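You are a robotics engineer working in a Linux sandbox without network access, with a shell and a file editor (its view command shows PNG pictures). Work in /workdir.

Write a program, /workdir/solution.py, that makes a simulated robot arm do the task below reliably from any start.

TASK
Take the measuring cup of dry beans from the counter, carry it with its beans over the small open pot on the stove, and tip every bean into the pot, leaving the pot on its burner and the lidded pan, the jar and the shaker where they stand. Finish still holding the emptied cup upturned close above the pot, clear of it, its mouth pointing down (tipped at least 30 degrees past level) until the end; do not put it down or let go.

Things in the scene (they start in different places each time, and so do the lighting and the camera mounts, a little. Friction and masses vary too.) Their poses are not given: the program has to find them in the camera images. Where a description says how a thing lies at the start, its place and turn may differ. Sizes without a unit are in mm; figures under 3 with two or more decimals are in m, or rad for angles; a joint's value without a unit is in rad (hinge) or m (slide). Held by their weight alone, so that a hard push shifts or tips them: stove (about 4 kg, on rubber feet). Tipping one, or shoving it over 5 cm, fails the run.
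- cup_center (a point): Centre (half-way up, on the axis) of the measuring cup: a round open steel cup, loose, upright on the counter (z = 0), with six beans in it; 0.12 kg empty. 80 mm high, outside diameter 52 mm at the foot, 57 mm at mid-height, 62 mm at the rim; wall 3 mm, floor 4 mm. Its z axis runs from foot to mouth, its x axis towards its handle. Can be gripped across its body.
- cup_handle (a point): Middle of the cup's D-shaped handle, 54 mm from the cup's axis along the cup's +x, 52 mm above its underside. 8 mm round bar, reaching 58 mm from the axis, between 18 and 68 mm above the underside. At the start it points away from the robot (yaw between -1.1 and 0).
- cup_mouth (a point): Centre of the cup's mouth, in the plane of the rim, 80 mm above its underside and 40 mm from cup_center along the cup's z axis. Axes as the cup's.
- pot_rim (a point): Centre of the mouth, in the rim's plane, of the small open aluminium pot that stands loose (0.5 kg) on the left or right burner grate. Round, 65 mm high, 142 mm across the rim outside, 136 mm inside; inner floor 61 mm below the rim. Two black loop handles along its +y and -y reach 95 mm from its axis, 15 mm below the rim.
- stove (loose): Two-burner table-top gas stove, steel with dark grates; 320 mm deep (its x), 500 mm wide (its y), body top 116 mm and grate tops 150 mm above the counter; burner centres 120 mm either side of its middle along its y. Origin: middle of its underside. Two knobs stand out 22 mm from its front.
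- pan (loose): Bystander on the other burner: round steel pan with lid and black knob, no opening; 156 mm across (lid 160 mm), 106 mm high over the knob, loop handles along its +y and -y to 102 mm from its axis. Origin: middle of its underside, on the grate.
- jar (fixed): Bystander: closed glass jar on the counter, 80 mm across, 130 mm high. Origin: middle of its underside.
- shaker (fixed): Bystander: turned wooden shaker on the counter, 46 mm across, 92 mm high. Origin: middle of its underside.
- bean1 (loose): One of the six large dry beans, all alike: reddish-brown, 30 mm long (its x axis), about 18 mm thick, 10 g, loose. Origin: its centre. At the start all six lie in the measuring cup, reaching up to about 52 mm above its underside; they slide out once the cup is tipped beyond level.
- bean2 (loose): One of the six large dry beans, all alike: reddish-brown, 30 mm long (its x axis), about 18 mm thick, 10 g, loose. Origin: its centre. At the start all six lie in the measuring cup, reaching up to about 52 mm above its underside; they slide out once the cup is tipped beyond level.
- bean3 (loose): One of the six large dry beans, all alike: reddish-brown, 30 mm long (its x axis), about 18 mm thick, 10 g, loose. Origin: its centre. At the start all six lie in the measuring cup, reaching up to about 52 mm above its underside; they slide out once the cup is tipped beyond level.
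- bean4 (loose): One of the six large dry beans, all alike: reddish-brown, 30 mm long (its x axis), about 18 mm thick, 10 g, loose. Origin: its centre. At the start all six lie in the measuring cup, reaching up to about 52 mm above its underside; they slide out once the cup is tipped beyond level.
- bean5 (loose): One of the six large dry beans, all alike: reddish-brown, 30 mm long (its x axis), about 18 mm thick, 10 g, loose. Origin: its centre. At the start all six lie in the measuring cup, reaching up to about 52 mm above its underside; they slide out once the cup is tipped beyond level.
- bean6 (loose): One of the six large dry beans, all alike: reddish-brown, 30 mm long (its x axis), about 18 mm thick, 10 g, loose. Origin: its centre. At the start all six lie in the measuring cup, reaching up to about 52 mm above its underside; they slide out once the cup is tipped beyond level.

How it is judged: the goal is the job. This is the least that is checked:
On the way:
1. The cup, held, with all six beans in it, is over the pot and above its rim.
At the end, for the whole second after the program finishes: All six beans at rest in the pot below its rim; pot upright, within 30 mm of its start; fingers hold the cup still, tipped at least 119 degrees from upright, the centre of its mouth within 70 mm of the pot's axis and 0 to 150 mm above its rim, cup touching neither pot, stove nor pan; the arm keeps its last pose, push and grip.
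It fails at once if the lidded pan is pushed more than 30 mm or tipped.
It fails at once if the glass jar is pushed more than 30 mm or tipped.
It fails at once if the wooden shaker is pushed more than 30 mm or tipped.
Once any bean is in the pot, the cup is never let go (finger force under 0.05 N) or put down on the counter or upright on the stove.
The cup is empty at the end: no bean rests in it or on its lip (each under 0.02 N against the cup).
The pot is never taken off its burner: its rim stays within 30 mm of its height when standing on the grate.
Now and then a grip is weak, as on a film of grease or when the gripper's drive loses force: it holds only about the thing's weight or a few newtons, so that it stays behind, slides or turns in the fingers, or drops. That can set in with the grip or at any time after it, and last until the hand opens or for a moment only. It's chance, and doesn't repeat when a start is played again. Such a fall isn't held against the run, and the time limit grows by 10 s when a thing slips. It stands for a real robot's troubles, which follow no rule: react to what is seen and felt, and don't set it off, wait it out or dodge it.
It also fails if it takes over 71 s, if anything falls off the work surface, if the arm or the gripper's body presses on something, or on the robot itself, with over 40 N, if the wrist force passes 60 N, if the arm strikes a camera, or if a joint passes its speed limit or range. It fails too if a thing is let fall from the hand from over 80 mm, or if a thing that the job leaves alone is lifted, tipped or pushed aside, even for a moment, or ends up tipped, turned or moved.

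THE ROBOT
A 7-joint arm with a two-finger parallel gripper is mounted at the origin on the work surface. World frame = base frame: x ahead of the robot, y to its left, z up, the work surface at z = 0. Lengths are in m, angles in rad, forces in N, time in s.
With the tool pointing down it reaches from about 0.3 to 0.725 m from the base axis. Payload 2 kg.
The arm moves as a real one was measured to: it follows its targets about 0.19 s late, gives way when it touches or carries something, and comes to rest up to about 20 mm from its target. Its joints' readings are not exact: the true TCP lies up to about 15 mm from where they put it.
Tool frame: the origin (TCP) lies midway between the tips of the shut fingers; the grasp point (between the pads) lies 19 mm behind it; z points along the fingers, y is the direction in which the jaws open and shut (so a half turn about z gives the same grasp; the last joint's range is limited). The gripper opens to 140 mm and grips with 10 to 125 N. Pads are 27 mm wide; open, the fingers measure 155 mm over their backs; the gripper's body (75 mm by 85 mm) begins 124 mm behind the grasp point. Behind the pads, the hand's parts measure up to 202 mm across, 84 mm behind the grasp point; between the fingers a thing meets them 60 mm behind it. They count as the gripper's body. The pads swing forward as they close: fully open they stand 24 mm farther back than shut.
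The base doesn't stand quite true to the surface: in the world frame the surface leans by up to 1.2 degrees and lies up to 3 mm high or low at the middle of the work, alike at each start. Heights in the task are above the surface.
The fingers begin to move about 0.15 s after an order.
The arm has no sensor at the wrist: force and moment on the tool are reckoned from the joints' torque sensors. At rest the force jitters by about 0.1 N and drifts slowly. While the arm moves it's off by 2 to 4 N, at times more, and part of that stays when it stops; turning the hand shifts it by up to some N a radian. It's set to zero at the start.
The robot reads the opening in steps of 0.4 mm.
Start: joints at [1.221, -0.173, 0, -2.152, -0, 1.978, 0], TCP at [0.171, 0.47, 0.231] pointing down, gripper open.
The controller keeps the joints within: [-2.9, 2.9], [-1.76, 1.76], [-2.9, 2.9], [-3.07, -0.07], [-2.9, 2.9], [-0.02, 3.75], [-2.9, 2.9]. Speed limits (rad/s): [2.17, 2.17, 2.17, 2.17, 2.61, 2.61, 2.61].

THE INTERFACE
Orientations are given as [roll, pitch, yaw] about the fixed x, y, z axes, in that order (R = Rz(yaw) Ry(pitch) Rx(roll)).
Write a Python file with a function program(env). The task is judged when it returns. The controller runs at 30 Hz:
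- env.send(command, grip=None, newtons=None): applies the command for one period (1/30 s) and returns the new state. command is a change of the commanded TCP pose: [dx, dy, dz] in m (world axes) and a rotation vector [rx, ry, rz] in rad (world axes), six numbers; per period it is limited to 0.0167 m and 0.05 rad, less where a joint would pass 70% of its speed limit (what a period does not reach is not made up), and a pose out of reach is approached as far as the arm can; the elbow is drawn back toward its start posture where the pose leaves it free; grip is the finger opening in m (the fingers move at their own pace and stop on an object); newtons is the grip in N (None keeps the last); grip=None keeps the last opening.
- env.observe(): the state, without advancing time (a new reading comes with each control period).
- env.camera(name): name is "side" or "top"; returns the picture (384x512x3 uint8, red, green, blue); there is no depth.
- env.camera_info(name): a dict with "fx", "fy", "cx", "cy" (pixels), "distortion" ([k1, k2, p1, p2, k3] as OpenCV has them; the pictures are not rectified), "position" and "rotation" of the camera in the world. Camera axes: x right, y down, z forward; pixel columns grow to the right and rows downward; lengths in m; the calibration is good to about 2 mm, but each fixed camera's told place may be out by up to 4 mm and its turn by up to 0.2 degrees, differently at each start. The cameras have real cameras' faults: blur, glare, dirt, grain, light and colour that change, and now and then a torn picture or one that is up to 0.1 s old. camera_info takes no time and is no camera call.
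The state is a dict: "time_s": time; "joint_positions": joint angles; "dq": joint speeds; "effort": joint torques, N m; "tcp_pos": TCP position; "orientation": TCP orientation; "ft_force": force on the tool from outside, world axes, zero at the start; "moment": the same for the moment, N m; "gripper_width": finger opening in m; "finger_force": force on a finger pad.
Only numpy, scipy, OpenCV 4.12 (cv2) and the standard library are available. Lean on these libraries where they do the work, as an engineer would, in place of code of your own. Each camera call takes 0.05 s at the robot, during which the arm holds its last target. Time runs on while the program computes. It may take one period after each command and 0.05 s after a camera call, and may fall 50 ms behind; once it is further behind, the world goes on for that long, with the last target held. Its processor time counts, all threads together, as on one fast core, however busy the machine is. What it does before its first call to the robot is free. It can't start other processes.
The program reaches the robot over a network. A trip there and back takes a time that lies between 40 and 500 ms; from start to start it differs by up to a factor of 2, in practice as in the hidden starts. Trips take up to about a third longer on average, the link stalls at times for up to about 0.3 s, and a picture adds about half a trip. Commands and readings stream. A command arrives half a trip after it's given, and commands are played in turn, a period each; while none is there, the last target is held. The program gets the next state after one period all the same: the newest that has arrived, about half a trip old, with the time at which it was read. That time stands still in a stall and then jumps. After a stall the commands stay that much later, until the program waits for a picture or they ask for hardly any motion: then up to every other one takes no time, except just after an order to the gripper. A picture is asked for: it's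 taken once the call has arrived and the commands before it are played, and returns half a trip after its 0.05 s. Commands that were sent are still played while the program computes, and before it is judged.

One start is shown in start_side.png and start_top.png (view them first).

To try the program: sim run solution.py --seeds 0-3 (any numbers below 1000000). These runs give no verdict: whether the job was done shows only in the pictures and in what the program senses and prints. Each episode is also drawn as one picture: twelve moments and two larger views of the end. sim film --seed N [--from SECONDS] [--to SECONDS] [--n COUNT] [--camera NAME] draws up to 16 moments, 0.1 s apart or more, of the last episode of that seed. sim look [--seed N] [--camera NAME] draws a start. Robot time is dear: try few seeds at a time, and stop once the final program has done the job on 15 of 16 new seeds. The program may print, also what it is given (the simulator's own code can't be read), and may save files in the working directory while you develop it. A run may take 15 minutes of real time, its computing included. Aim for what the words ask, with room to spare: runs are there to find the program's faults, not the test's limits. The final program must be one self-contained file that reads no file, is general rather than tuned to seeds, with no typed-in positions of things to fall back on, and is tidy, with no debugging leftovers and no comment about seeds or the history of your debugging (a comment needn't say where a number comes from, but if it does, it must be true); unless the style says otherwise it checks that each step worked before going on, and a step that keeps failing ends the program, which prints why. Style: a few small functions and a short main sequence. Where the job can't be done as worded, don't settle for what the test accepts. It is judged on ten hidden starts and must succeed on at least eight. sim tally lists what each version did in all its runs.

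```bash
cd /workdir; ls -la; sim --help; nproc; python3 -c "import scipy,numpy;print(scipy.__version__,numpy.__version__)"
```

View /workdir/start_side.png

View /workdir/start_top.png

```text
total 524
drwxr-xr-x  3 agent agent   4096 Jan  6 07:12 .
drwxr-xr-x 23 root  root    4096 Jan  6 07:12 ..
drwxr-xr-x  2 agent agent   4096 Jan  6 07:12 pics
-rw-r--r--  1 agent agent 268275 Jan  1  1970 start_side.png
-rw-r--r--  1 agent agent 251879 Jan  1  1970 start_top.png
usage: sim [-h] {run,look,film,tally} ...

positional arguments:
  {run,look,film,tally}

options:
  -h, --help            show this help message and exit
4
1.16.1 2.3.5
```

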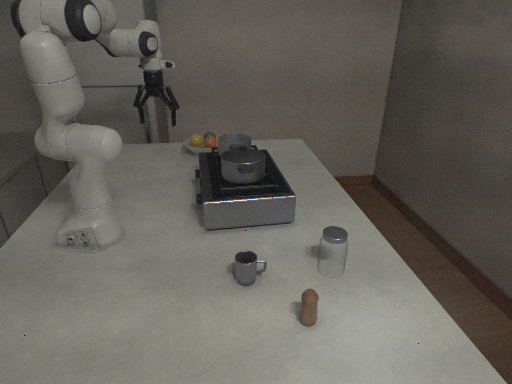

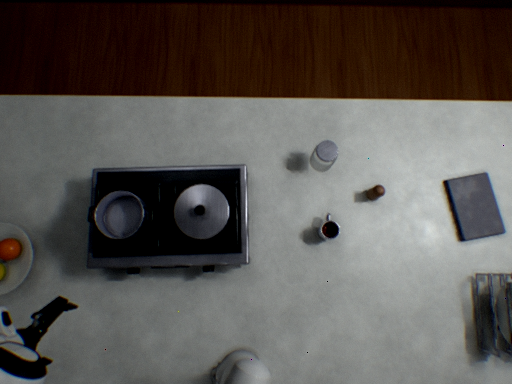

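```bash
cd /workdir; for c in run look film tally; do sim $c --help; done; ls pics; sim tally
```

```text
usage: sim run [-h] [--seeds SEEDS] [--film] program

positional arguments:
  program

options:
  -h, --help     show this help message and exit
  --seeds SEEDS
  --film
usage: sim look [-h] [--seed SEED] [--camera CAMERA]

options:
  -h, --help       show this help message and exit
  --seed SEED
  --camera CAMERA
usage: sim film [-h] [--seed SEED] [--from START] [--to STOP] [--n N]
                [--camera CAMERA]

options:
  -h, --help       show this help message and exit
  --seed SEED
  --from START
  --to STOP
  --n N
  --camera CAMERA
usage: sim tally [-h] [program]

positional arguments:
  program

options:
  -h, --help  show this help message and exit
no runs yet
```

```bash
cd /workdir; time sim look --seed 0; sim look --seed 1 --camera top; ls -la pics
cat > probe.py <<'E'
import numpy as np, pickle, time, os
def program(env):
    d={'s':env.observe()}
    for c in('side','top'):
        d[c+'_info']=env.camera_info(c)
        d[c]=[env.camera(c) for _ in range(3)]
        print(c,d[c+'_info'],env.observe()['time_s'])
    print(d['s'])
    os.makedirs('data',exist_ok=True)
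    pickle.dump(d,open('data/p_%d.pkl'%time.time_ns(),'wb'))
E
time sim run probe.py --seeds 0-3; ls data pics
```

```text
picture: /workdir/pics/look_1.png
picture: /workdir/pics/look_2.png
total 492
drwxr-xr-x 2 agent agent   4096 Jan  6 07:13 .
drwxr-xr-x 3 agent agent   4096 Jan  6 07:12 ..
-rw-r--r-- 1 agent agent 216880 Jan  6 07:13 look_1.png
-rw-r--r-- 1 agent agent 274698 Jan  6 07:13 look_2.png
seed 0: ran (2.63 s)
  peaks (forces smoothed over 0.04 s; joint_speed as a share of its limit): {'wrist_N': 0.05, 'joint_speed': 0.0}
  printed:
    side {'fx': 345.12, 'fy': 344.74666666666667, 'cx': 263.21733333333333, 'cy': 191.98, 'distortion': array([-5.457e-02,  6.415e-02,  2.800e-04, -1.000e-05, -2.073e-02]), 'position': array([ 0.36825272, -1.05814198,  0.64179356]), 'rotation': array([-2.02292238, -0.01620783, -0.18578252])} 0.575
    top {'fx': 368.848, 'fy': 368.73066666666665, 'cx': 257.58, 'cy': 191.2493333333333, 'distortion': array([ 7.630e-03, -4.988e-02, -9.000e-05, -4.700e-04,  3.309e-02]), 'position': array([ 0.35090715, -0.04305542,  1.26452646]), 'rotation': array([-2.95589961, -0.00693452, -1.57669739])} 1.275
    {'time_s': 0.0, 'joint_positions': array([ 1.22097396e+00, -1.73642052e-01,  5.00422794e-05, -2.15432803e+00,
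           -1.94829551e-07,  1.97843335e+00,  4.93506928e-05]), 'dq': array([-0.00065833, -0.00015538, -0.00025937,  0.0004949 ,  0.0005483 ,
            0.0015411 ,  0.00015354]), 'effort': array([ 1.52288186e-01, -2.56780512e+01,  1.19562470e-02,  2.42273123e+01,
            6.57264262e-01,  2.65873576e+00,  4.74774949e-02]), 'tcp_pos': array([0.17098044, 0.46873044, 0.23007724]), 'orientation': array([3.14158372e+00, 2.25262759e-03, 1.22097396e+00]), 'ft_force': array([0., 0., 0.]), 'moment': array([-0.00178847, -0.00115685, -0.00269015]), 'finger_force': 0.0, 'gripper_width': 0.14014100000000002}
seed 1: ran (2.71 s)
  peaks (forces smoothed over 0.04 s; joint_speed as a share of its limit): {'wrist_N': 0.05, 'joint_speed': 0.0}
  printed:
    side {'fx': 345.12, 'fy': 344.74666666666667, 'cx': 263.21733333333333, 'cy': 191.98, 'distortion': array([-5.457e-02,  6.415e-02,  2.800e-04, -1.000e-05, -2.073e-02]), 'position': array([ 0.36768789, -1.04353346,  0.65589483]), 'rotation': array([-2.03644892,  0.01795163, -0.2002378 ])} 0.6417
    top {'fx': 368.848, 'fy': 368.73066666666665, 'cx': 257.58, 'cy': 191.2493333333333, 'distortion': array([ 7.630e-03, -4.988e-02, -9.000e-05, -4.700e-04,  3.309e-02]), 'position': array([ 0.33575373, -0.03312331,  1.28704293]), 'rotation': array([-2.94765098e+00, -1.74529042e-03, -1.59070117e+00])} 1.3333
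    {'time_s': 0.0, 'joint_positions': array([ 1.22100563e+00, -1.73613036e-01,  5.88677971e-06, -2.15435955e+00,
            8.74930189e-06,  1.97851710e+00, -1.32316013e-05]), 'dq': array([-0.00054971,  0.00012047,  0.00115772,  0.00113745,  0.00064153,
            0.0009773 ,  0.00036633]), 'effort': array([ 1.54439110e-01, -2.56620462e+01,  1.96503955e-02,  2.42463644e+01,
            6.71521241e-01,  2.66488277e+00,  4.72269009e-02]), 'tcp_pos': array([0.17098726, 0.4687417 , 0.23005518]), 'orientation': array([-3.14158562e+00,  2.22941277e-03,  1.22102118e+00]), 'ft_force': array([0., 0., 0.]), 'moment': array([ 0.00265466, -0.00607375,  0.00179698]), 'finger_force': 0.0, 'gripper_width': 0.14014100000000002}
seed 2: ran (2.88 s)
  peaks (forces smoothed over 0.04 s; joint_speed as a share of its limit): {'wrist_N': 0.05, 'joint_speed': 0.0}
  printed:
    side {'fx': 345.12, 'fy': 344.74666666666667, 'cx': 263.21733333333333, 'cy': 191.98, 'distortion': array([-5.457e-02,  6.415e-02,  2.800e-04, -1.000e-05, -2.073e-02]), 'position': array([ 0.36329349, -1.04072586,  0.67726055]), 'rotation': array([-2.05976204, -0.01784433, -0.19979654])} 0.7583
    top {'fx': 368.848, 'fy': 368.73066666666665, 'cx': 257.58, 'cy': 191.2493333333333, 'distortion': array([ 7.630e-03, -4.988e-02, -9.000e-05, -4.700e-04,  3.309e-02]), 'position': array([ 0.34541348, -0.01519605,  1.29007873]), 'rotation': array([-2.95359969, -0.03334738, -1.556244  ])} 1.525
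    {'time_s': 0.0, 'joint_positions': array([ 1.22104824e+00, -1.73611952e-01,  2.62505096e-05, -2.15433098e+00,
           -2.56982157e-05,  1.97854250e+00,  7.86924006e-06]), 'dq': array([ 5.47442262e-04,  4.16815584e-04,  8.00890088e-04, -4.65971696e-05,
            5.49841026e-04,  5.98313916e-04,  1.36734658e-04]), 'effort': array([ 1.51999451e-01, -2.56767369e+01, -4.27022296e-03,  2.42271377e+01,
            6.61648980e-01,  2.65982199e+00,  3.01656435e-02]), 'tcp_pos': array([0.17097473, 0.46876867, 0.23007034]), 'orientation': array([3.14156453e+00, 2.17653162e-03, 1.22107641e+00]), 'ft_force': array([0., 0., 0.]), 'moment': array([ 0.00066857,  0.00348796, -0.00189967]), 'finger_force': 0.0, 'gripper_width': 0.14014100000000002}
seed 3: ran (2.51 s)
  peaks (forces smoothed over 0.04 s; joint_speed as a share of its limit): {'wrist_N': 0.05, 'joint_speed': 0.0}
  printed:
    side {'fx': 345.12, 'fy': 344.74666666666667, 'cx': 263.21733333333333, 'cy': 191.98, 'distortion': array([-5.457e-02,  6.415e-02,  2.800e-04, -1.000e-05, -2.073e-02]), 'position': array([ 0.34784573, -1.03620668,  0.64132519]), 'rotation': array([-2.02447544, -0.01593817, -0.19542386])} 0.5667
    top {'fx': 368.848, 'fy': 368.73066666666665, 'cx': 257.58, 'cy': 191.2493333333333, 'distortion': array([ 7.630e-03, -4.988e-02, -9.000e-05, -4.700e-04,  3.309e-02]), 'position': array([ 0.35866836, -0.03211166,  1.2915678 ]), 'rotation': array([-2.98256913e+00,  2.60888130e-03, -1.54767788e+00])} 1.15
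    {'time_s': 0.0, 'joint_positions': array([ 1.22101754e+00, -1.73617649e-01, -5.37332704e-06, -2.15433458e+00,
            5.13630209e-05,  1.97850042e+00,  1.78531757e-05]), 'dq': array([ 1.59733991e-04,  5.63407277e-04,  2.09192004e-04,  1.26339760e-04,
            1.89990525e-04, -3.84241409e-05,  3.98735909e-05]), 'effort': array([ 1.68248616e-01, -2.56699023e+01,  4.08576943e-03,  2.42125212e+01,
            6.61232881e-01,  2.66911165e+00,  5.05671961e-02]), 'tcp_pos': array([0.17097701, 0.46875109, 0.23006782]), 'orientation': array([-3.14154466e+00,  2.21651865e-03,  1.22097403e+00]), 'ft_force': array([0., 0., 0.]), 'moment': array([-0.00176679, -0.00245616, -0.0037559 ]), 'finger_force': 0.0, 'gripper_width': 0.14014100000000002}
4 run
data:
p_1799219624848741717.pkl
p_1799219626991444230.pkl
p_1799219628487557341.pkl
p_1799219630269293785.pkl

pics:
look_1.png
look_2.png

real	0m24.591s
user	0m0.048s
sys	0m0.016s

real	0m27.239s
user	0m0.040s
sys	0m0.000s
```

```bash
cd /workdir; sed -i 's/^ *print(.*//' probe.py; sim run probe.py --seeds 4-15 | grep seed; cat > mont.py <<'E'
import pickle,glob,cv2,numpy as np
D=[pickle.load(open(f,'rb')) for f in sorted(glob.glob('data/p_*'))]
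for c in('top','side'):
  for k in range(0,len(D),8):
    ims=[d[c][0][...,::-1] for d in D[k:k+8]]
    cv2.imwrite(f'm_{c}{k}.png',np.vstack([np.hstack(ims[i:i+3]+[np.zeros_like(ims[0])]*(3-len(ims[i:i+3]))) for i in range(0,8,3)]))
E
python3 mont.py
```

View /workdir/m_top0.png

View /workdir/m_side0.png

View /workdir/m_top8.png

View /workdir/m_side8.png

```text
seed 4: ran (2.52 s)
seed 5: ran (2.62 s)
seed 6: ran (2.67 s)
seed 7: ran (2.64 s)
seed 8: ran (2.52 s)
seed 9: ran (2.39 s)
seed 10: ran (2.82 s)
seed 11: ran (2.28 s)
seed 12: ran (2.38 s)
seed 13: ran (2.53 s)
seed 14: ran (2.43 s)
seed 15: ran (2.55 s)
```

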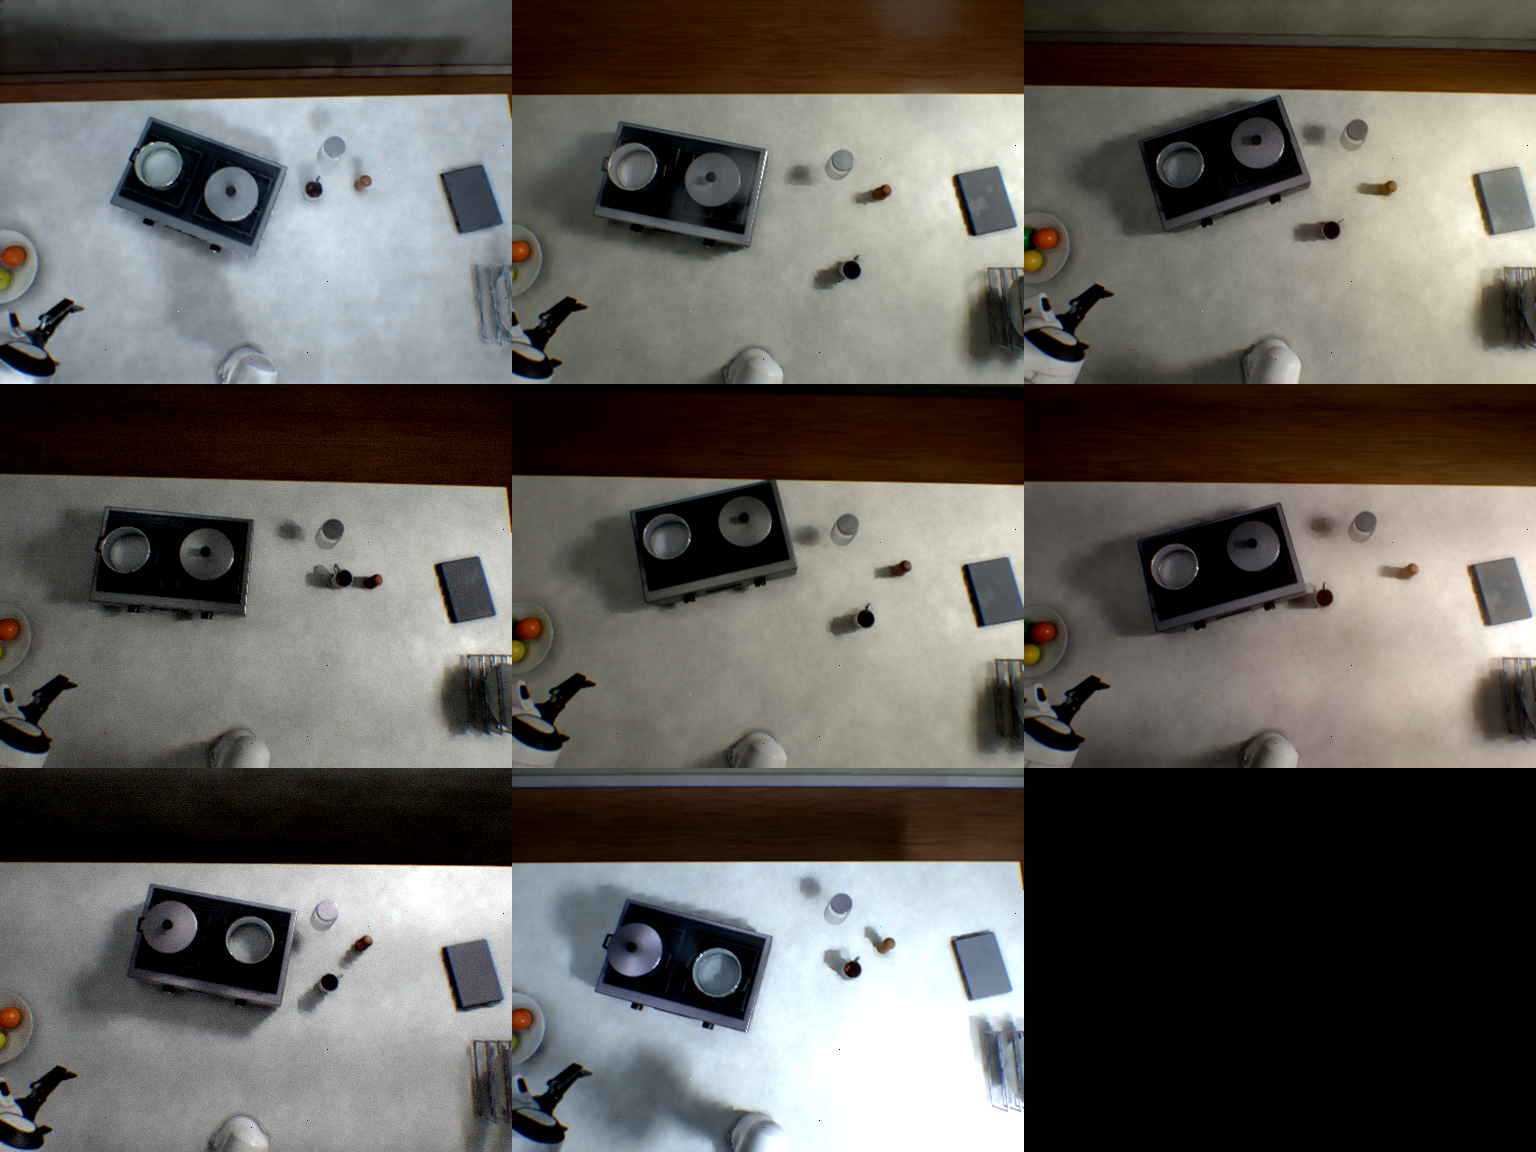

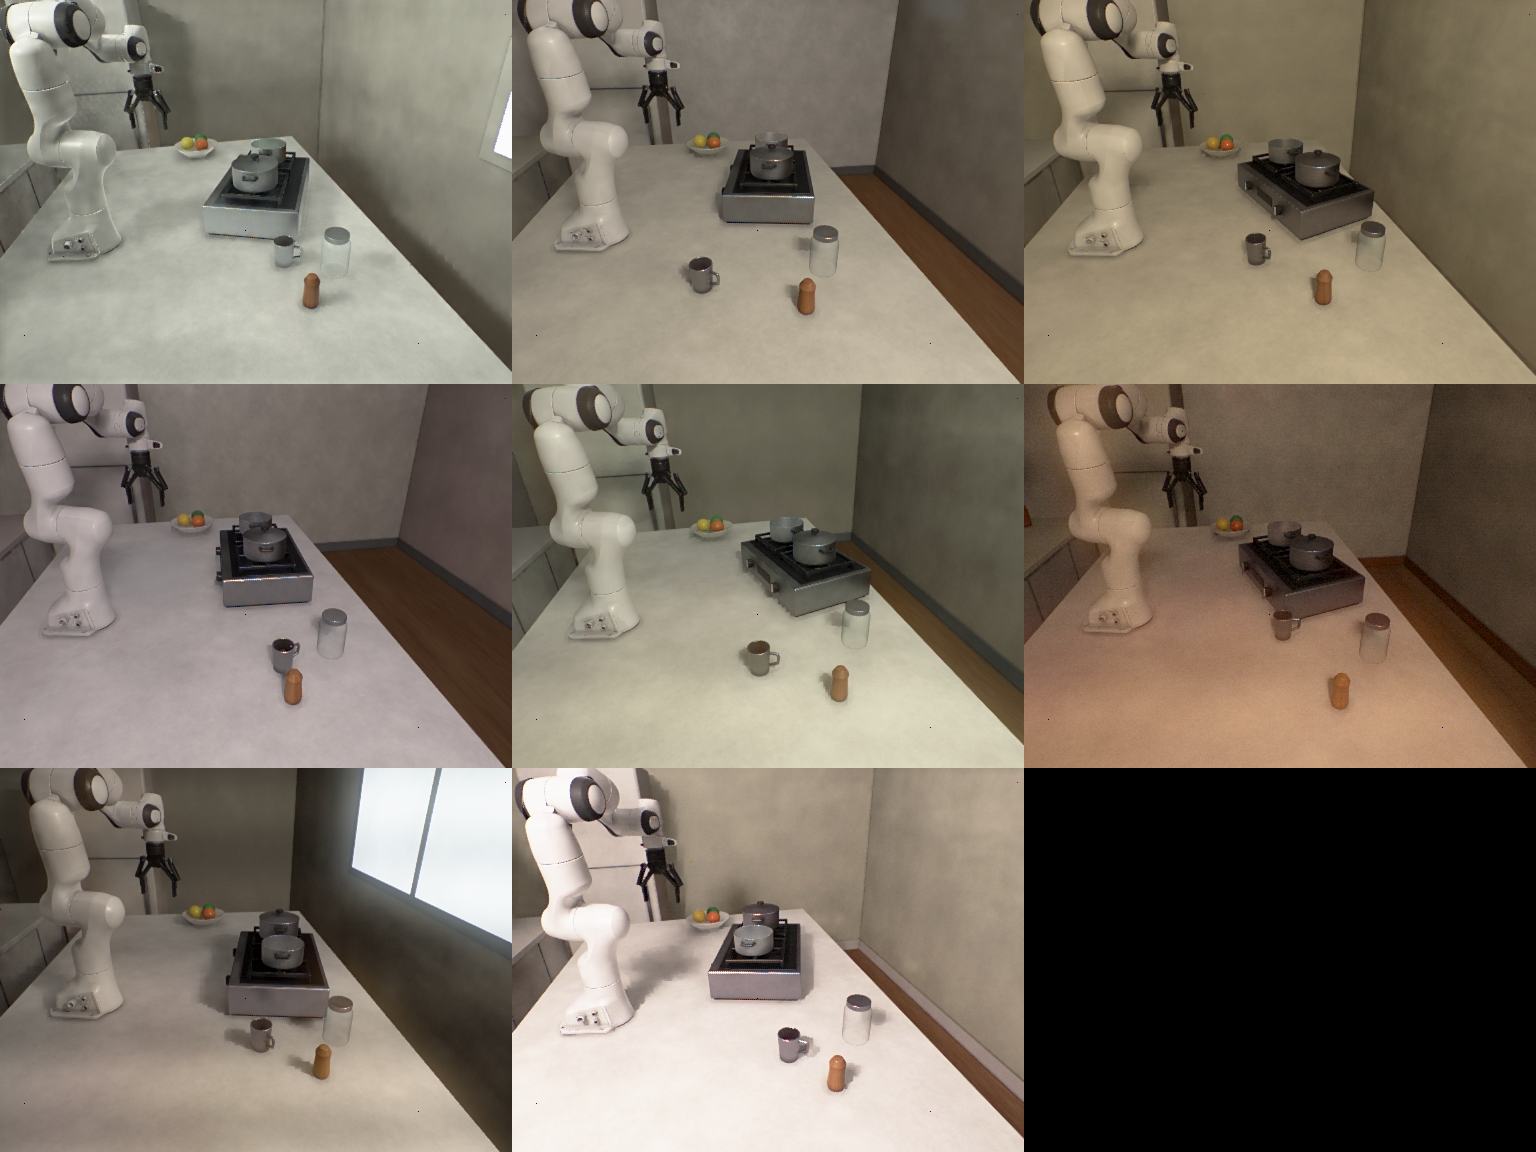

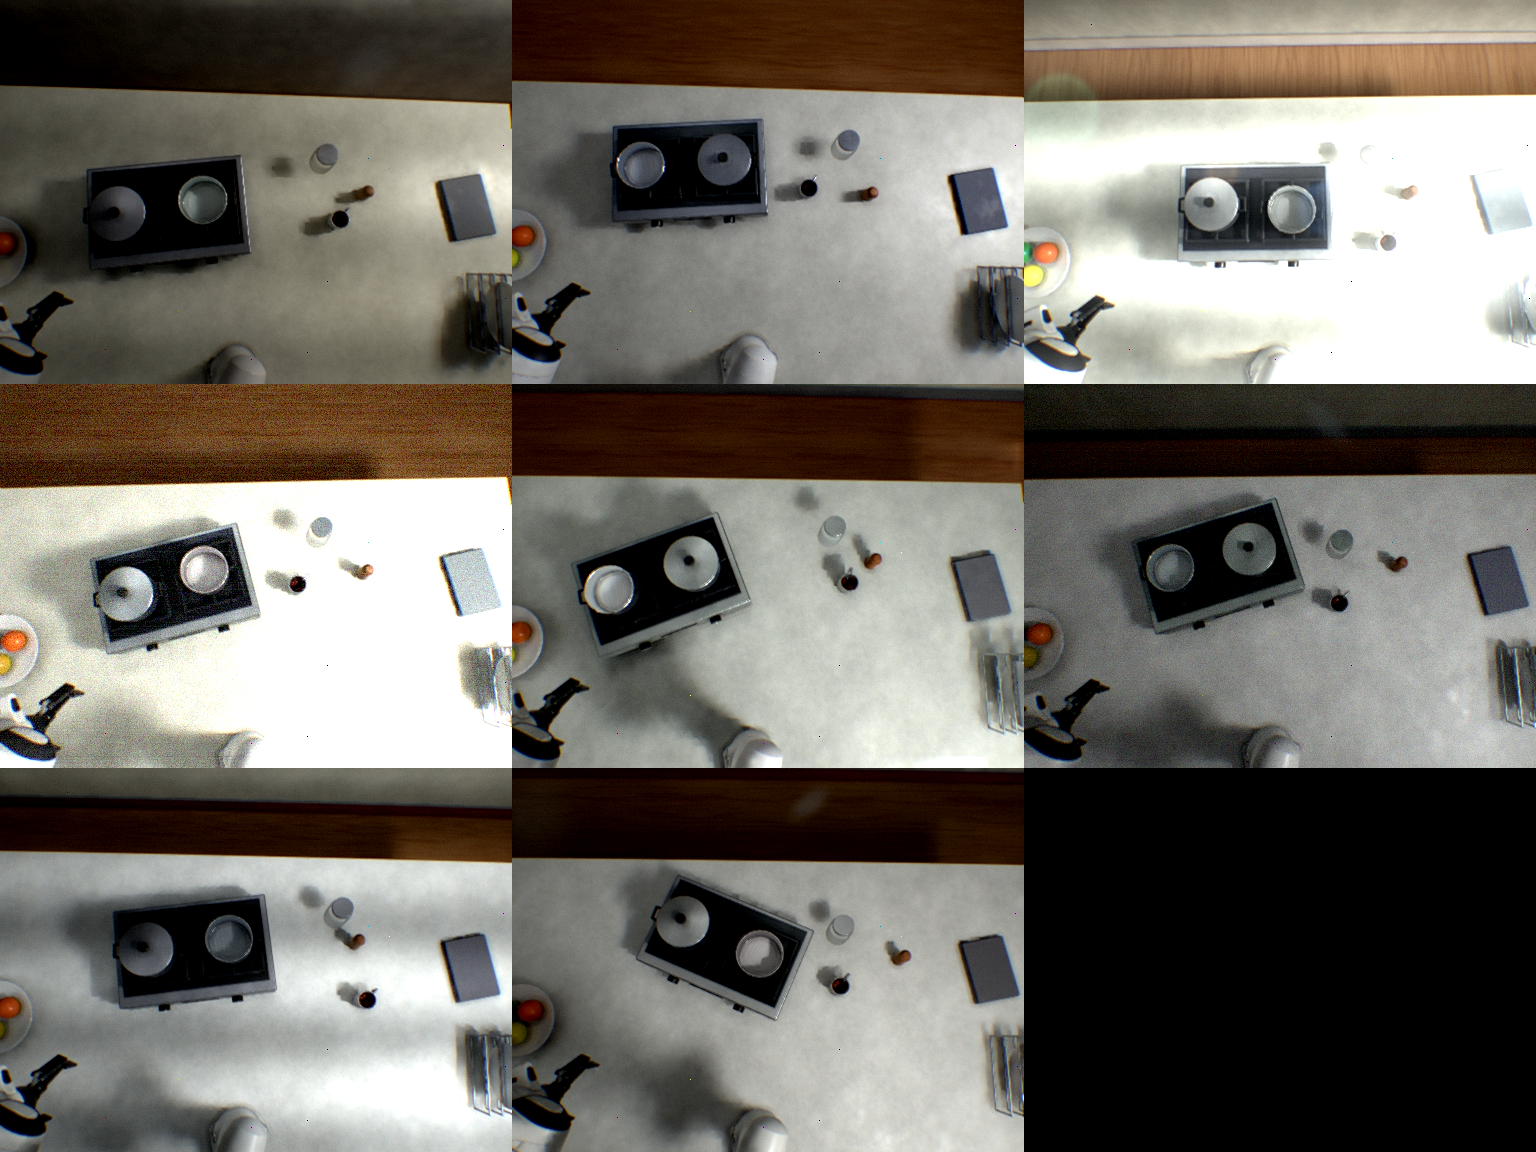

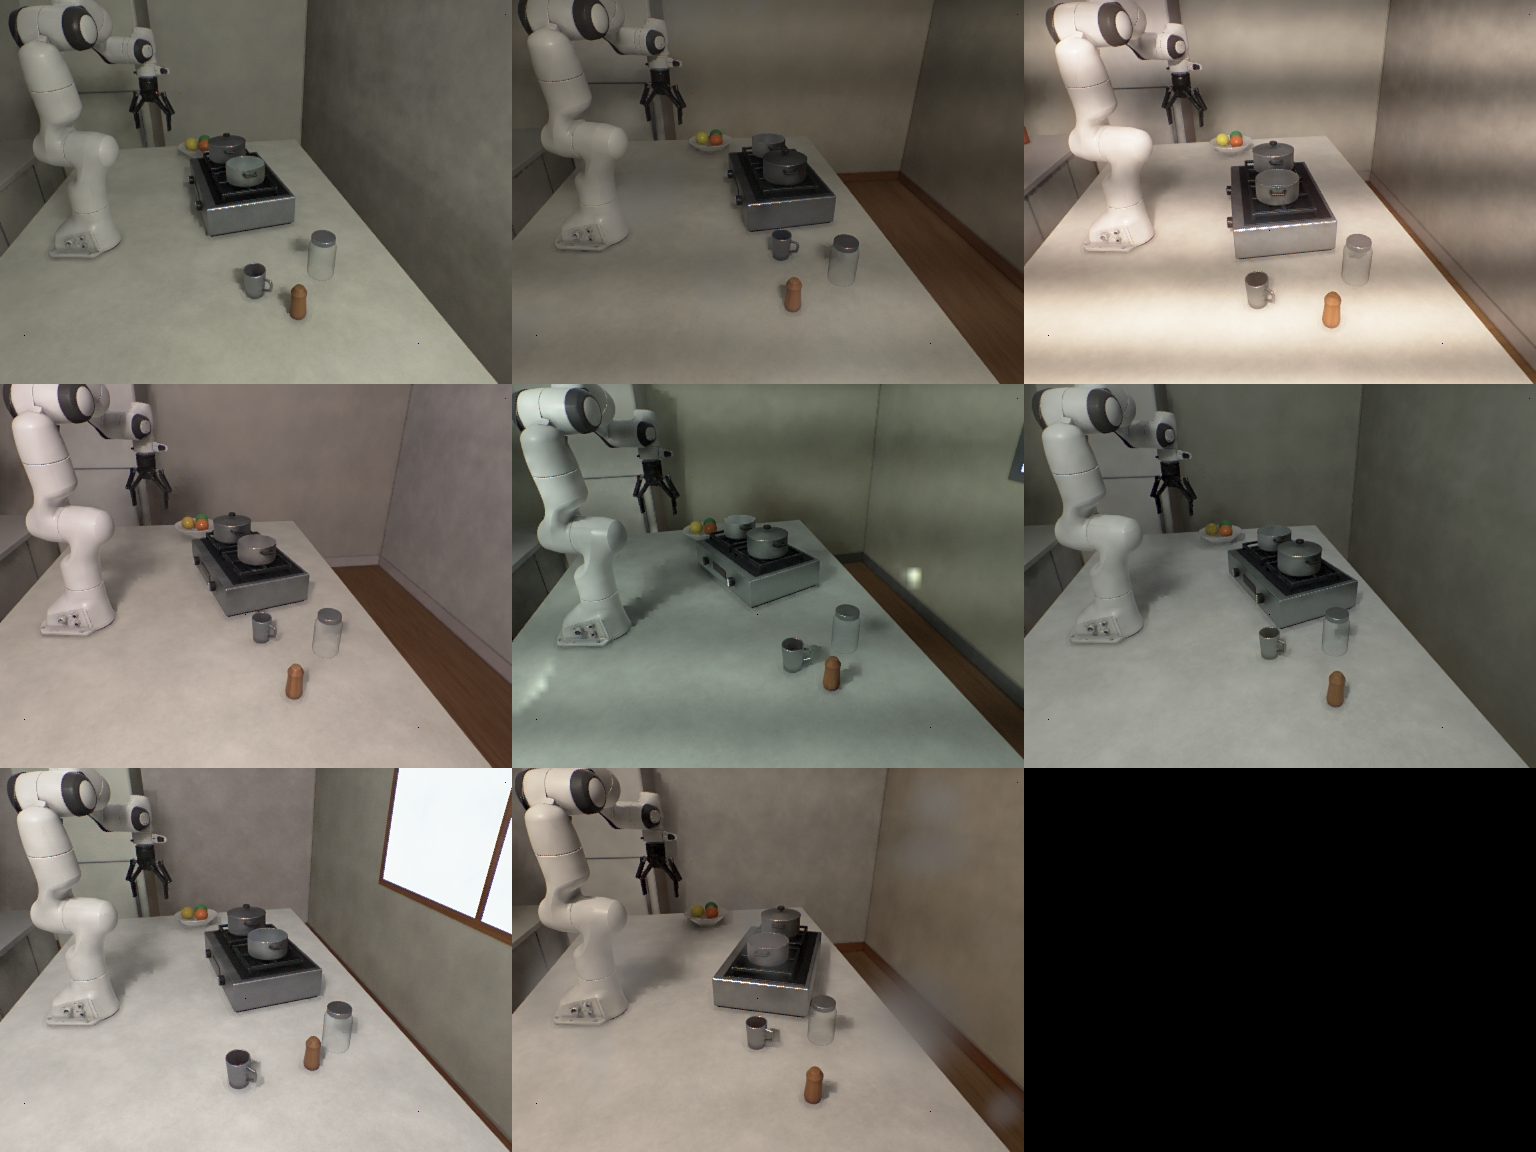

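```bash
cd /workdir; cat > z.py <<'E'
import pickle,glob,cv2,numpy as np
D=[pickle.load(open(f,'rb')) for f in sorted(glob.glob('data/p_*'))]
rows=[]
for k in (0,5,10,13):
    d=D[k]
    t=np.median(d['top'],0).astype(np.uint8)[110:270,100:400]; s=np.median(d['side'],0).astype(np.uint8)[135:335,190:390]
    rows.append(np.hstack([cv2.resize(t,(900,480),interpolation=cv2.INTER_CUBIC),cv2.resize(s,(480,480),interpolation=cv2.INTER_CUBIC)]))
cv2.imwrite('z.png',np.vstack(rows)[...,::-1])
def fk(q):
    T=np.eye(4)
    for a,d,al,t in zip([0,0,0,.0825,-.0825,0,.088],[.333,0,.316,0,.384,0,.107],[0,-1,1,1,-1,1,1],q):
        al*=np.pi/2;c,s,ca,sa=np.cos(t),np.sin(t),np.cos(al),np.sin(al)
        T=T@np.array([[c,-s,0,a],[s*ca,c*ca,-sa,-d*sa],[s*sa,c*sa,ca,d*ca],[0,0,0,1]])
    return T
s=D[0]['s'];T=fk(s['joint_positions']);print(T.round(4),T[:3,:3].T@(s['tcp_pos']-T[:3,3]))
E
python3 z.py
```

View /workdir/z.png

```text
[[ 3.427e-01  9.394e-01 -8.000e-04  1.712e-01]
 [ 9.394e-01 -3.427e-01 -2.100e-03  4.693e-01]
 [-2.200e-03 -0.000e+00 -1.000e+00  4.739e-01]
 [ 0.000e+00  0.000e+00  0.000e+00  1.000e+00]] [-5.09431775e-17 -8.21938133e-16  2.43866000e-01]
```

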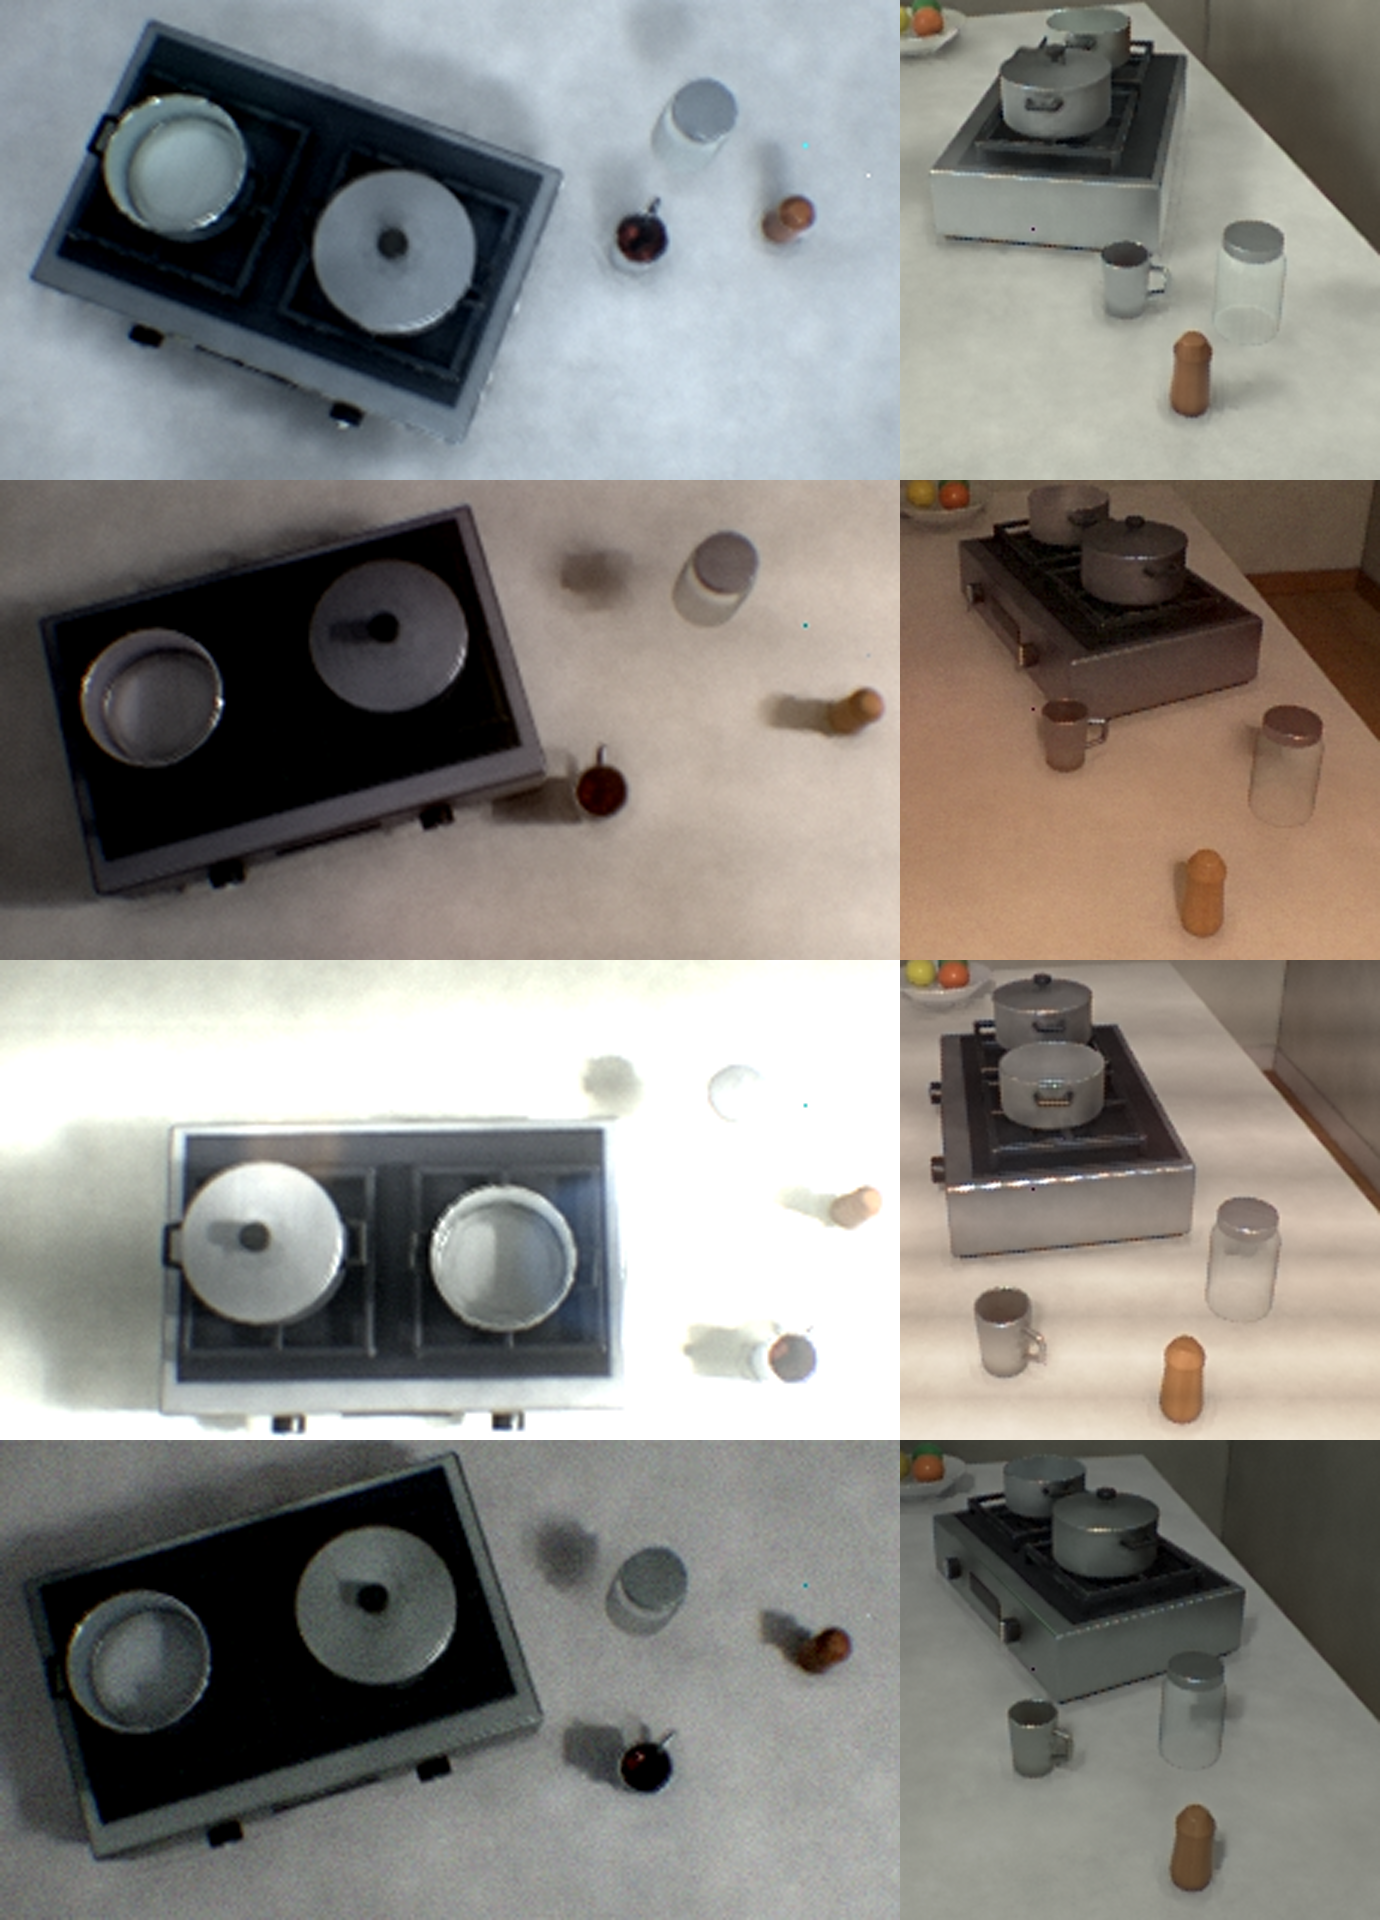

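```bash
cd /workdir; cat > vis.py <<'E'
import cv2
import numpy as np
from scipy.spatial.transform import Rotation

cv2.setNumThreads(1)
UP = np.array([0.0, 0.0, 1.0])

def unit(v):
    return v / np.linalg.norm(v, axis=-1, keepdims=True)

def grid(*axes):
    return np.stack(np.meshgrid(*axes, indexing="ij"), -1).reshape(-1, len(axes))

def span(half, step):
    n = round(half / step)
    return np.arange(-n, n + 1) * step

class View:
    def __init__(self, info, frames):
        self.eye = np.array(info["position"])
        K = np.array([[info["fx"], 0, info["cx"]], [0, info["fy"], info["cy"]], [0, 0, 1]])
        self.P = K @ Rotation.from_euler("xyz", info["rotation"]).as_matrix().T
        image = np.median(frames, axis=0).astype(np.float32)
        self.image = cv2.undistort(image, K, np.array(info["distortion"]))
        self.tone = np.log(self.image.mean(axis=2) + 20)
        self.edges = {}
        for blur in (0.7, 1.3):
            smooth = cv2.GaussianBlur(self.tone, (0, 0), blur)
            g = np.dstack([cv2.Sobel(smooth, cv2.CV_32F, 1, 0), cv2.Sobel(smooth, cv2.CV_32F, 0, 1)]) / 8
            size = np.linalg.norm(g, axis=2, keepdims=True)
            floor = 0.015 + 2 * np.median(size)
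            self.edges[blur] = g / np.hypot(size, floor)

    def pixels(self, points):
        h = (points - self.eye).astype(np.float32) @ self.P.T.astype(np.float32)
        return h[..., :2] / h[..., 2:]

    def sample(self, layer, points):
        return cv2.remap(layer, self.pixels(points), None, cv2.INTER_LINEAR)

    def match(self, line, polarity, blur):
        px = self.pixels(line)
        t = np.diff(px, axis=1)
        t /= np.hypot(t[..., :1], t[..., 1:]) + 1e-6
        g = cv2.remap(self.edges[blur], (px[:, 1:] + px[:, :-1]) / 2, None, cv2.INTER_LINEAR)
        across = g[..., 0] * t[..., 1] - g[..., 1] * t[..., 0]
        along = g[..., 0] * t[..., 0] + g[..., 1] * t[..., 1]
        return ((polarity * across if polarity else abs(across)) - abs(along)).mean(axis=1)

def arc(r, z, start=0, stop=360):
    a = np.radians(np.linspace(start, stop, (stop - start) // 18 + 1))
    return np.c_[r * np.cos(a), r * np.sin(a), np.full(len(a), z)]

def flanks(r0, z0, r1, z1):
    return [np.linspace([0, r0, z0], [0, r1, z1], 7), np.linspace([0, -r1, z1], [0, -r0, z0], 7)]
E
cat > t1.py <<'E'
import pickle,glob,time
from vis import *
D=[pickle.load(open(f,'rb')) for f in sorted(glob.glob('data/p_*'))]
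# local frame: x towards camera, z axis; lines counter-clockwise seen from camera
def body(r0,z0,r1,z1,w,pol=0):
    return [(l,pol,w) for l in flanks(r0,z0,r1,z1)]+[(arc(r0,z0,-72,72),pol,w)]
CUP={'top':[(arc(.0285,.08),-1,3)], 'side':[(arc(.0295,.08),-1,1.5)]+body(.026,0,.031,.075,.7,-1)}
JAR={'top':[(arc(.036,.13),-1,2),(arc(.04,0,-72,72),0,.5)],'side':[(arc(.036,.13,90,270),-1,1),(arc(.036,.115,-72,72),-1,1)]+body(.04,0,.04,.1,.7)}
SH={'top':[(arc(.019,.075,90,270),-1,1),(arc(.023,.005,-90,90),-1,1)],'side':[(arc(.016,.085,90,270),-1,1)]+body(.023,0,.018,.075,1,-1)}
POT={'top':[(arc(.071,.065),1,3),(arc(.066,.004,90,270),0,.5)],'side':[(arc(.07,.065),0,.5)]}
PAN={'top':[(arc(.08,.075),1,3),(arc(.014,.104),-1,1.5)],'side':body(.078,0,.078,.07,.2)}
def lines(view,model,name,feet,axis=UP):
    to=view.eye-feet; x=unit(to-(to@axis)[:,None]*axis); fr=np.stack([x,np.cross(axis,x),np.broadcast_to(axis,x.shape)],1).astype(np.float32)
    return [(feet[:,None].astype(np.float32)+l.astype(np.float32)@fr,p,w) for l,p,w in model[name]]
def score(views,model,feet,blur):
    s=0;W=0
    for n,v in views.items():
        for l,p,w in lines(v,model,n,feet): s=s+w*v.match(l,p,blur);W+=w
    return s/W
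def find(views,model,z,avoid=()):
    c=grid(np.arange(.2,.85,.007),np.arange(-.7,.6,.007),[z])
    s=score(views,model,c,1.3); out=[]
    for k in range(3):
        b=c[s.argmax()]; s[np.linalg.norm(c-b,axis=1)<.04]=-9
        f=b+grid(span(.009,.003),span(.009,.003),span(.015,.003)); b=f[score(views,model,f,1.3).argmax()]
        f=b+grid(span(.003,.001),span(.003,.001),span(.004,.001)); t=score(views,model,f,.7); out.append((t.max(),f[t.argmax()]))
    return sorted(out,key=lambda a:-a[0])
rows=[]
for k,d in enumerate(D):
    t0=time.process_time()
    V={c:View(d[c+'_info'],d[c]) for c in('top','side')}
    im={c:cv2.resize(V[c].image.astype(np.uint8),None,fx=3,fy=3,interpolation=cv2.INTER_CUBIC) for c in V}
    txt=''
    for nm,m,z in(('cup',CUP,0),('jar',JAR,0),('sh',SH,0),('pot',POT,.15),('pan',PAN,.15)):
        o=find(V,m,z); txt+=f' {nm} {(o[0][1]*1000).round().astype(int)} {o[0][0]:.2f}/{o[1][0]:.2f}'
        for c in V:
            for l,p,w in lines(V[c],m,c,o[0][1][None]):
                for u in V[c].pixels(l)[0]*3+1: cv2.circle(im[c],tuple(int(round(a)) for a in u),1,(0,255,0),-1)
    print(k,txt,round(time.process_time()-t0,2))
    rows.append(np.hstack([im['top'][330:870,270:1230],im['side'][420:960,520:1140]]))
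cv2.imwrite('z.png',np.vstack([rows[i] for i in (0,5,10)])[...,::-1])
E
OMP_NUM_THREADS=1 python3 t1.py
```

```text
0  cup [ 582 -227   -8] 0.69/0.31 jar [ 718 -296   -7] 0.55/0.18 sh [ 609 -406   -9] 0.82/0.35 pot [637 261 142] 0.78/0.22 pan [543  40 140] 0.87/0.20 1.05
1  cup [ 319 -309   -1] 0.76/0.44 jar [ 664 -286   -2] 0.72/0.28 sh [ 575 -430   -3] 0.84/0.45 pot [627 352 143] 0.77/0.40 pan [581 113 155] 0.84/0.15 0.74
2  cup [ 429 -189   -2] 0.87/0.46 jar [ 757 -266   -1] 0.77/0.26 sh [ 580 -387    2] 0.77/0.43 pot [609 282 144] 0.80/0.44 pan [676  52 150] 0.89/0.22 0.71
3  cup [ 570 -340    3] 0.78/0.46 jar [ 728 -296    3] 0.81/0.29 sh [ 569 -452    2] 0.71/0.39 pot [622 344 154] 0.77/0.37 pan [609 104 153] 0.90/0.12 0.71
4  cup [ 436 -338    2] 0.78/0.38 jar [ 736 -275    3] 0.67/0.25 sh [ 615 -472    3] 0.81/0.47 pot [656 282 151] 0.77/0.27 pan [704  51 151] 0.88/0.18 0.73
5  cup [ 504 -175   -2] 0.80/0.42 jar [ 755 -309    1] 0.69/0.23 sh [ 608 -470   -1] 0.71/0.42 pot [575 285 152] 0.76/0.36 pan [638  54 150] 0.87/0.17 0.72
6  cup [ 506 -288    2] 0.76/0.29 jar [ 739 -271   -2] 0.46/0.27 sh [ 645 -415    6] 0.79/0.49 pot [615 -29 150] 0.84/0.40 pan [643 204 159] 0.79/0.39 0.72
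7  cup [ 530 -320    0] 0.80/0.26 jar [ 742 -285    2] 0.75/0.23 sh [ 619 -451    0] 0.84/0.38 pot [502 107 153] 0.81/0.26 pan [574 348 131] 0.68/0.16 0.73
8  cup [ 488 -333   -2] 0.75/0.34 jar [ 694 -280   -4] 0.72/0.22 sh [ 585 -428   -2] 0.79/0.45 pot [522 104 148] 0.82/0.29 pan [472 343 147] 0.73/0.33 0.71
9  cup [ 565 -186    4] 0.83/0.46 jar [ 719 -310    6] 0.75/0.28 sh [ 557 -399    6] 0.76/0.47 pot [599 329 157] 0.81/0.46 pan [620  84 154] 0.90/0.23 0.71
10  cup [ 401 -375    2] 0.77/0.26 jar [ 691 -319    1] 0.43/0.19 sh [ 577 -469    0] 0.75/0.40 pot [493 -62 153] 0.80/0.26 pan [510 179 147] 0.82/0.17 0.72
11  cup [ 544 -178   -1] 0.67/0.41 jar [ 724 -261    1] 0.70/0.24 sh [ 589 -415    1] 0.72/0.25 pot [578 114 150] 0.81/0.30 pan [506 338 158] 0.73/0.16 0.74
12  cup [ 548 -314    1] 0.67/0.28 jar [ 725 -260    2] 0.64/0.23 sh [ 631 -405    3] 0.81/0.38 pot [500 416 150] 0.76/0.29 pan [579 181 157] 0.89/0.18 0.72
13  cup [ 469 -228    0] 0.76/0.35 jar [ 670 -237    0] 0.69/0.24 sh [ 606 -442    3] 0.82/0.39 pot [570 289 152] 0.80/0.38 pan [622  56 155] 0.91/0.21 0.7
14  cup [ 427 -411   -4] 0.84/0.32 jar [ 723 -320   -4] 0.70/0.21 sh [ 629 -386   -3] 0.85/0.43 pot [591  36 151] 0.78/0.27 pan [552 275 158] 0.79/0.23 0.72
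15  cup [ 474 -261   -3] 0.79/0.28 jar [ 668 -263   -3] 0.52/0.19 sh [ 581 -479    0] 0.87/0.32 pot [553   3 147] 0.86/0.35 pan [644 234 146] 0.73/0.31 0.72
```

View /workdir/z.png

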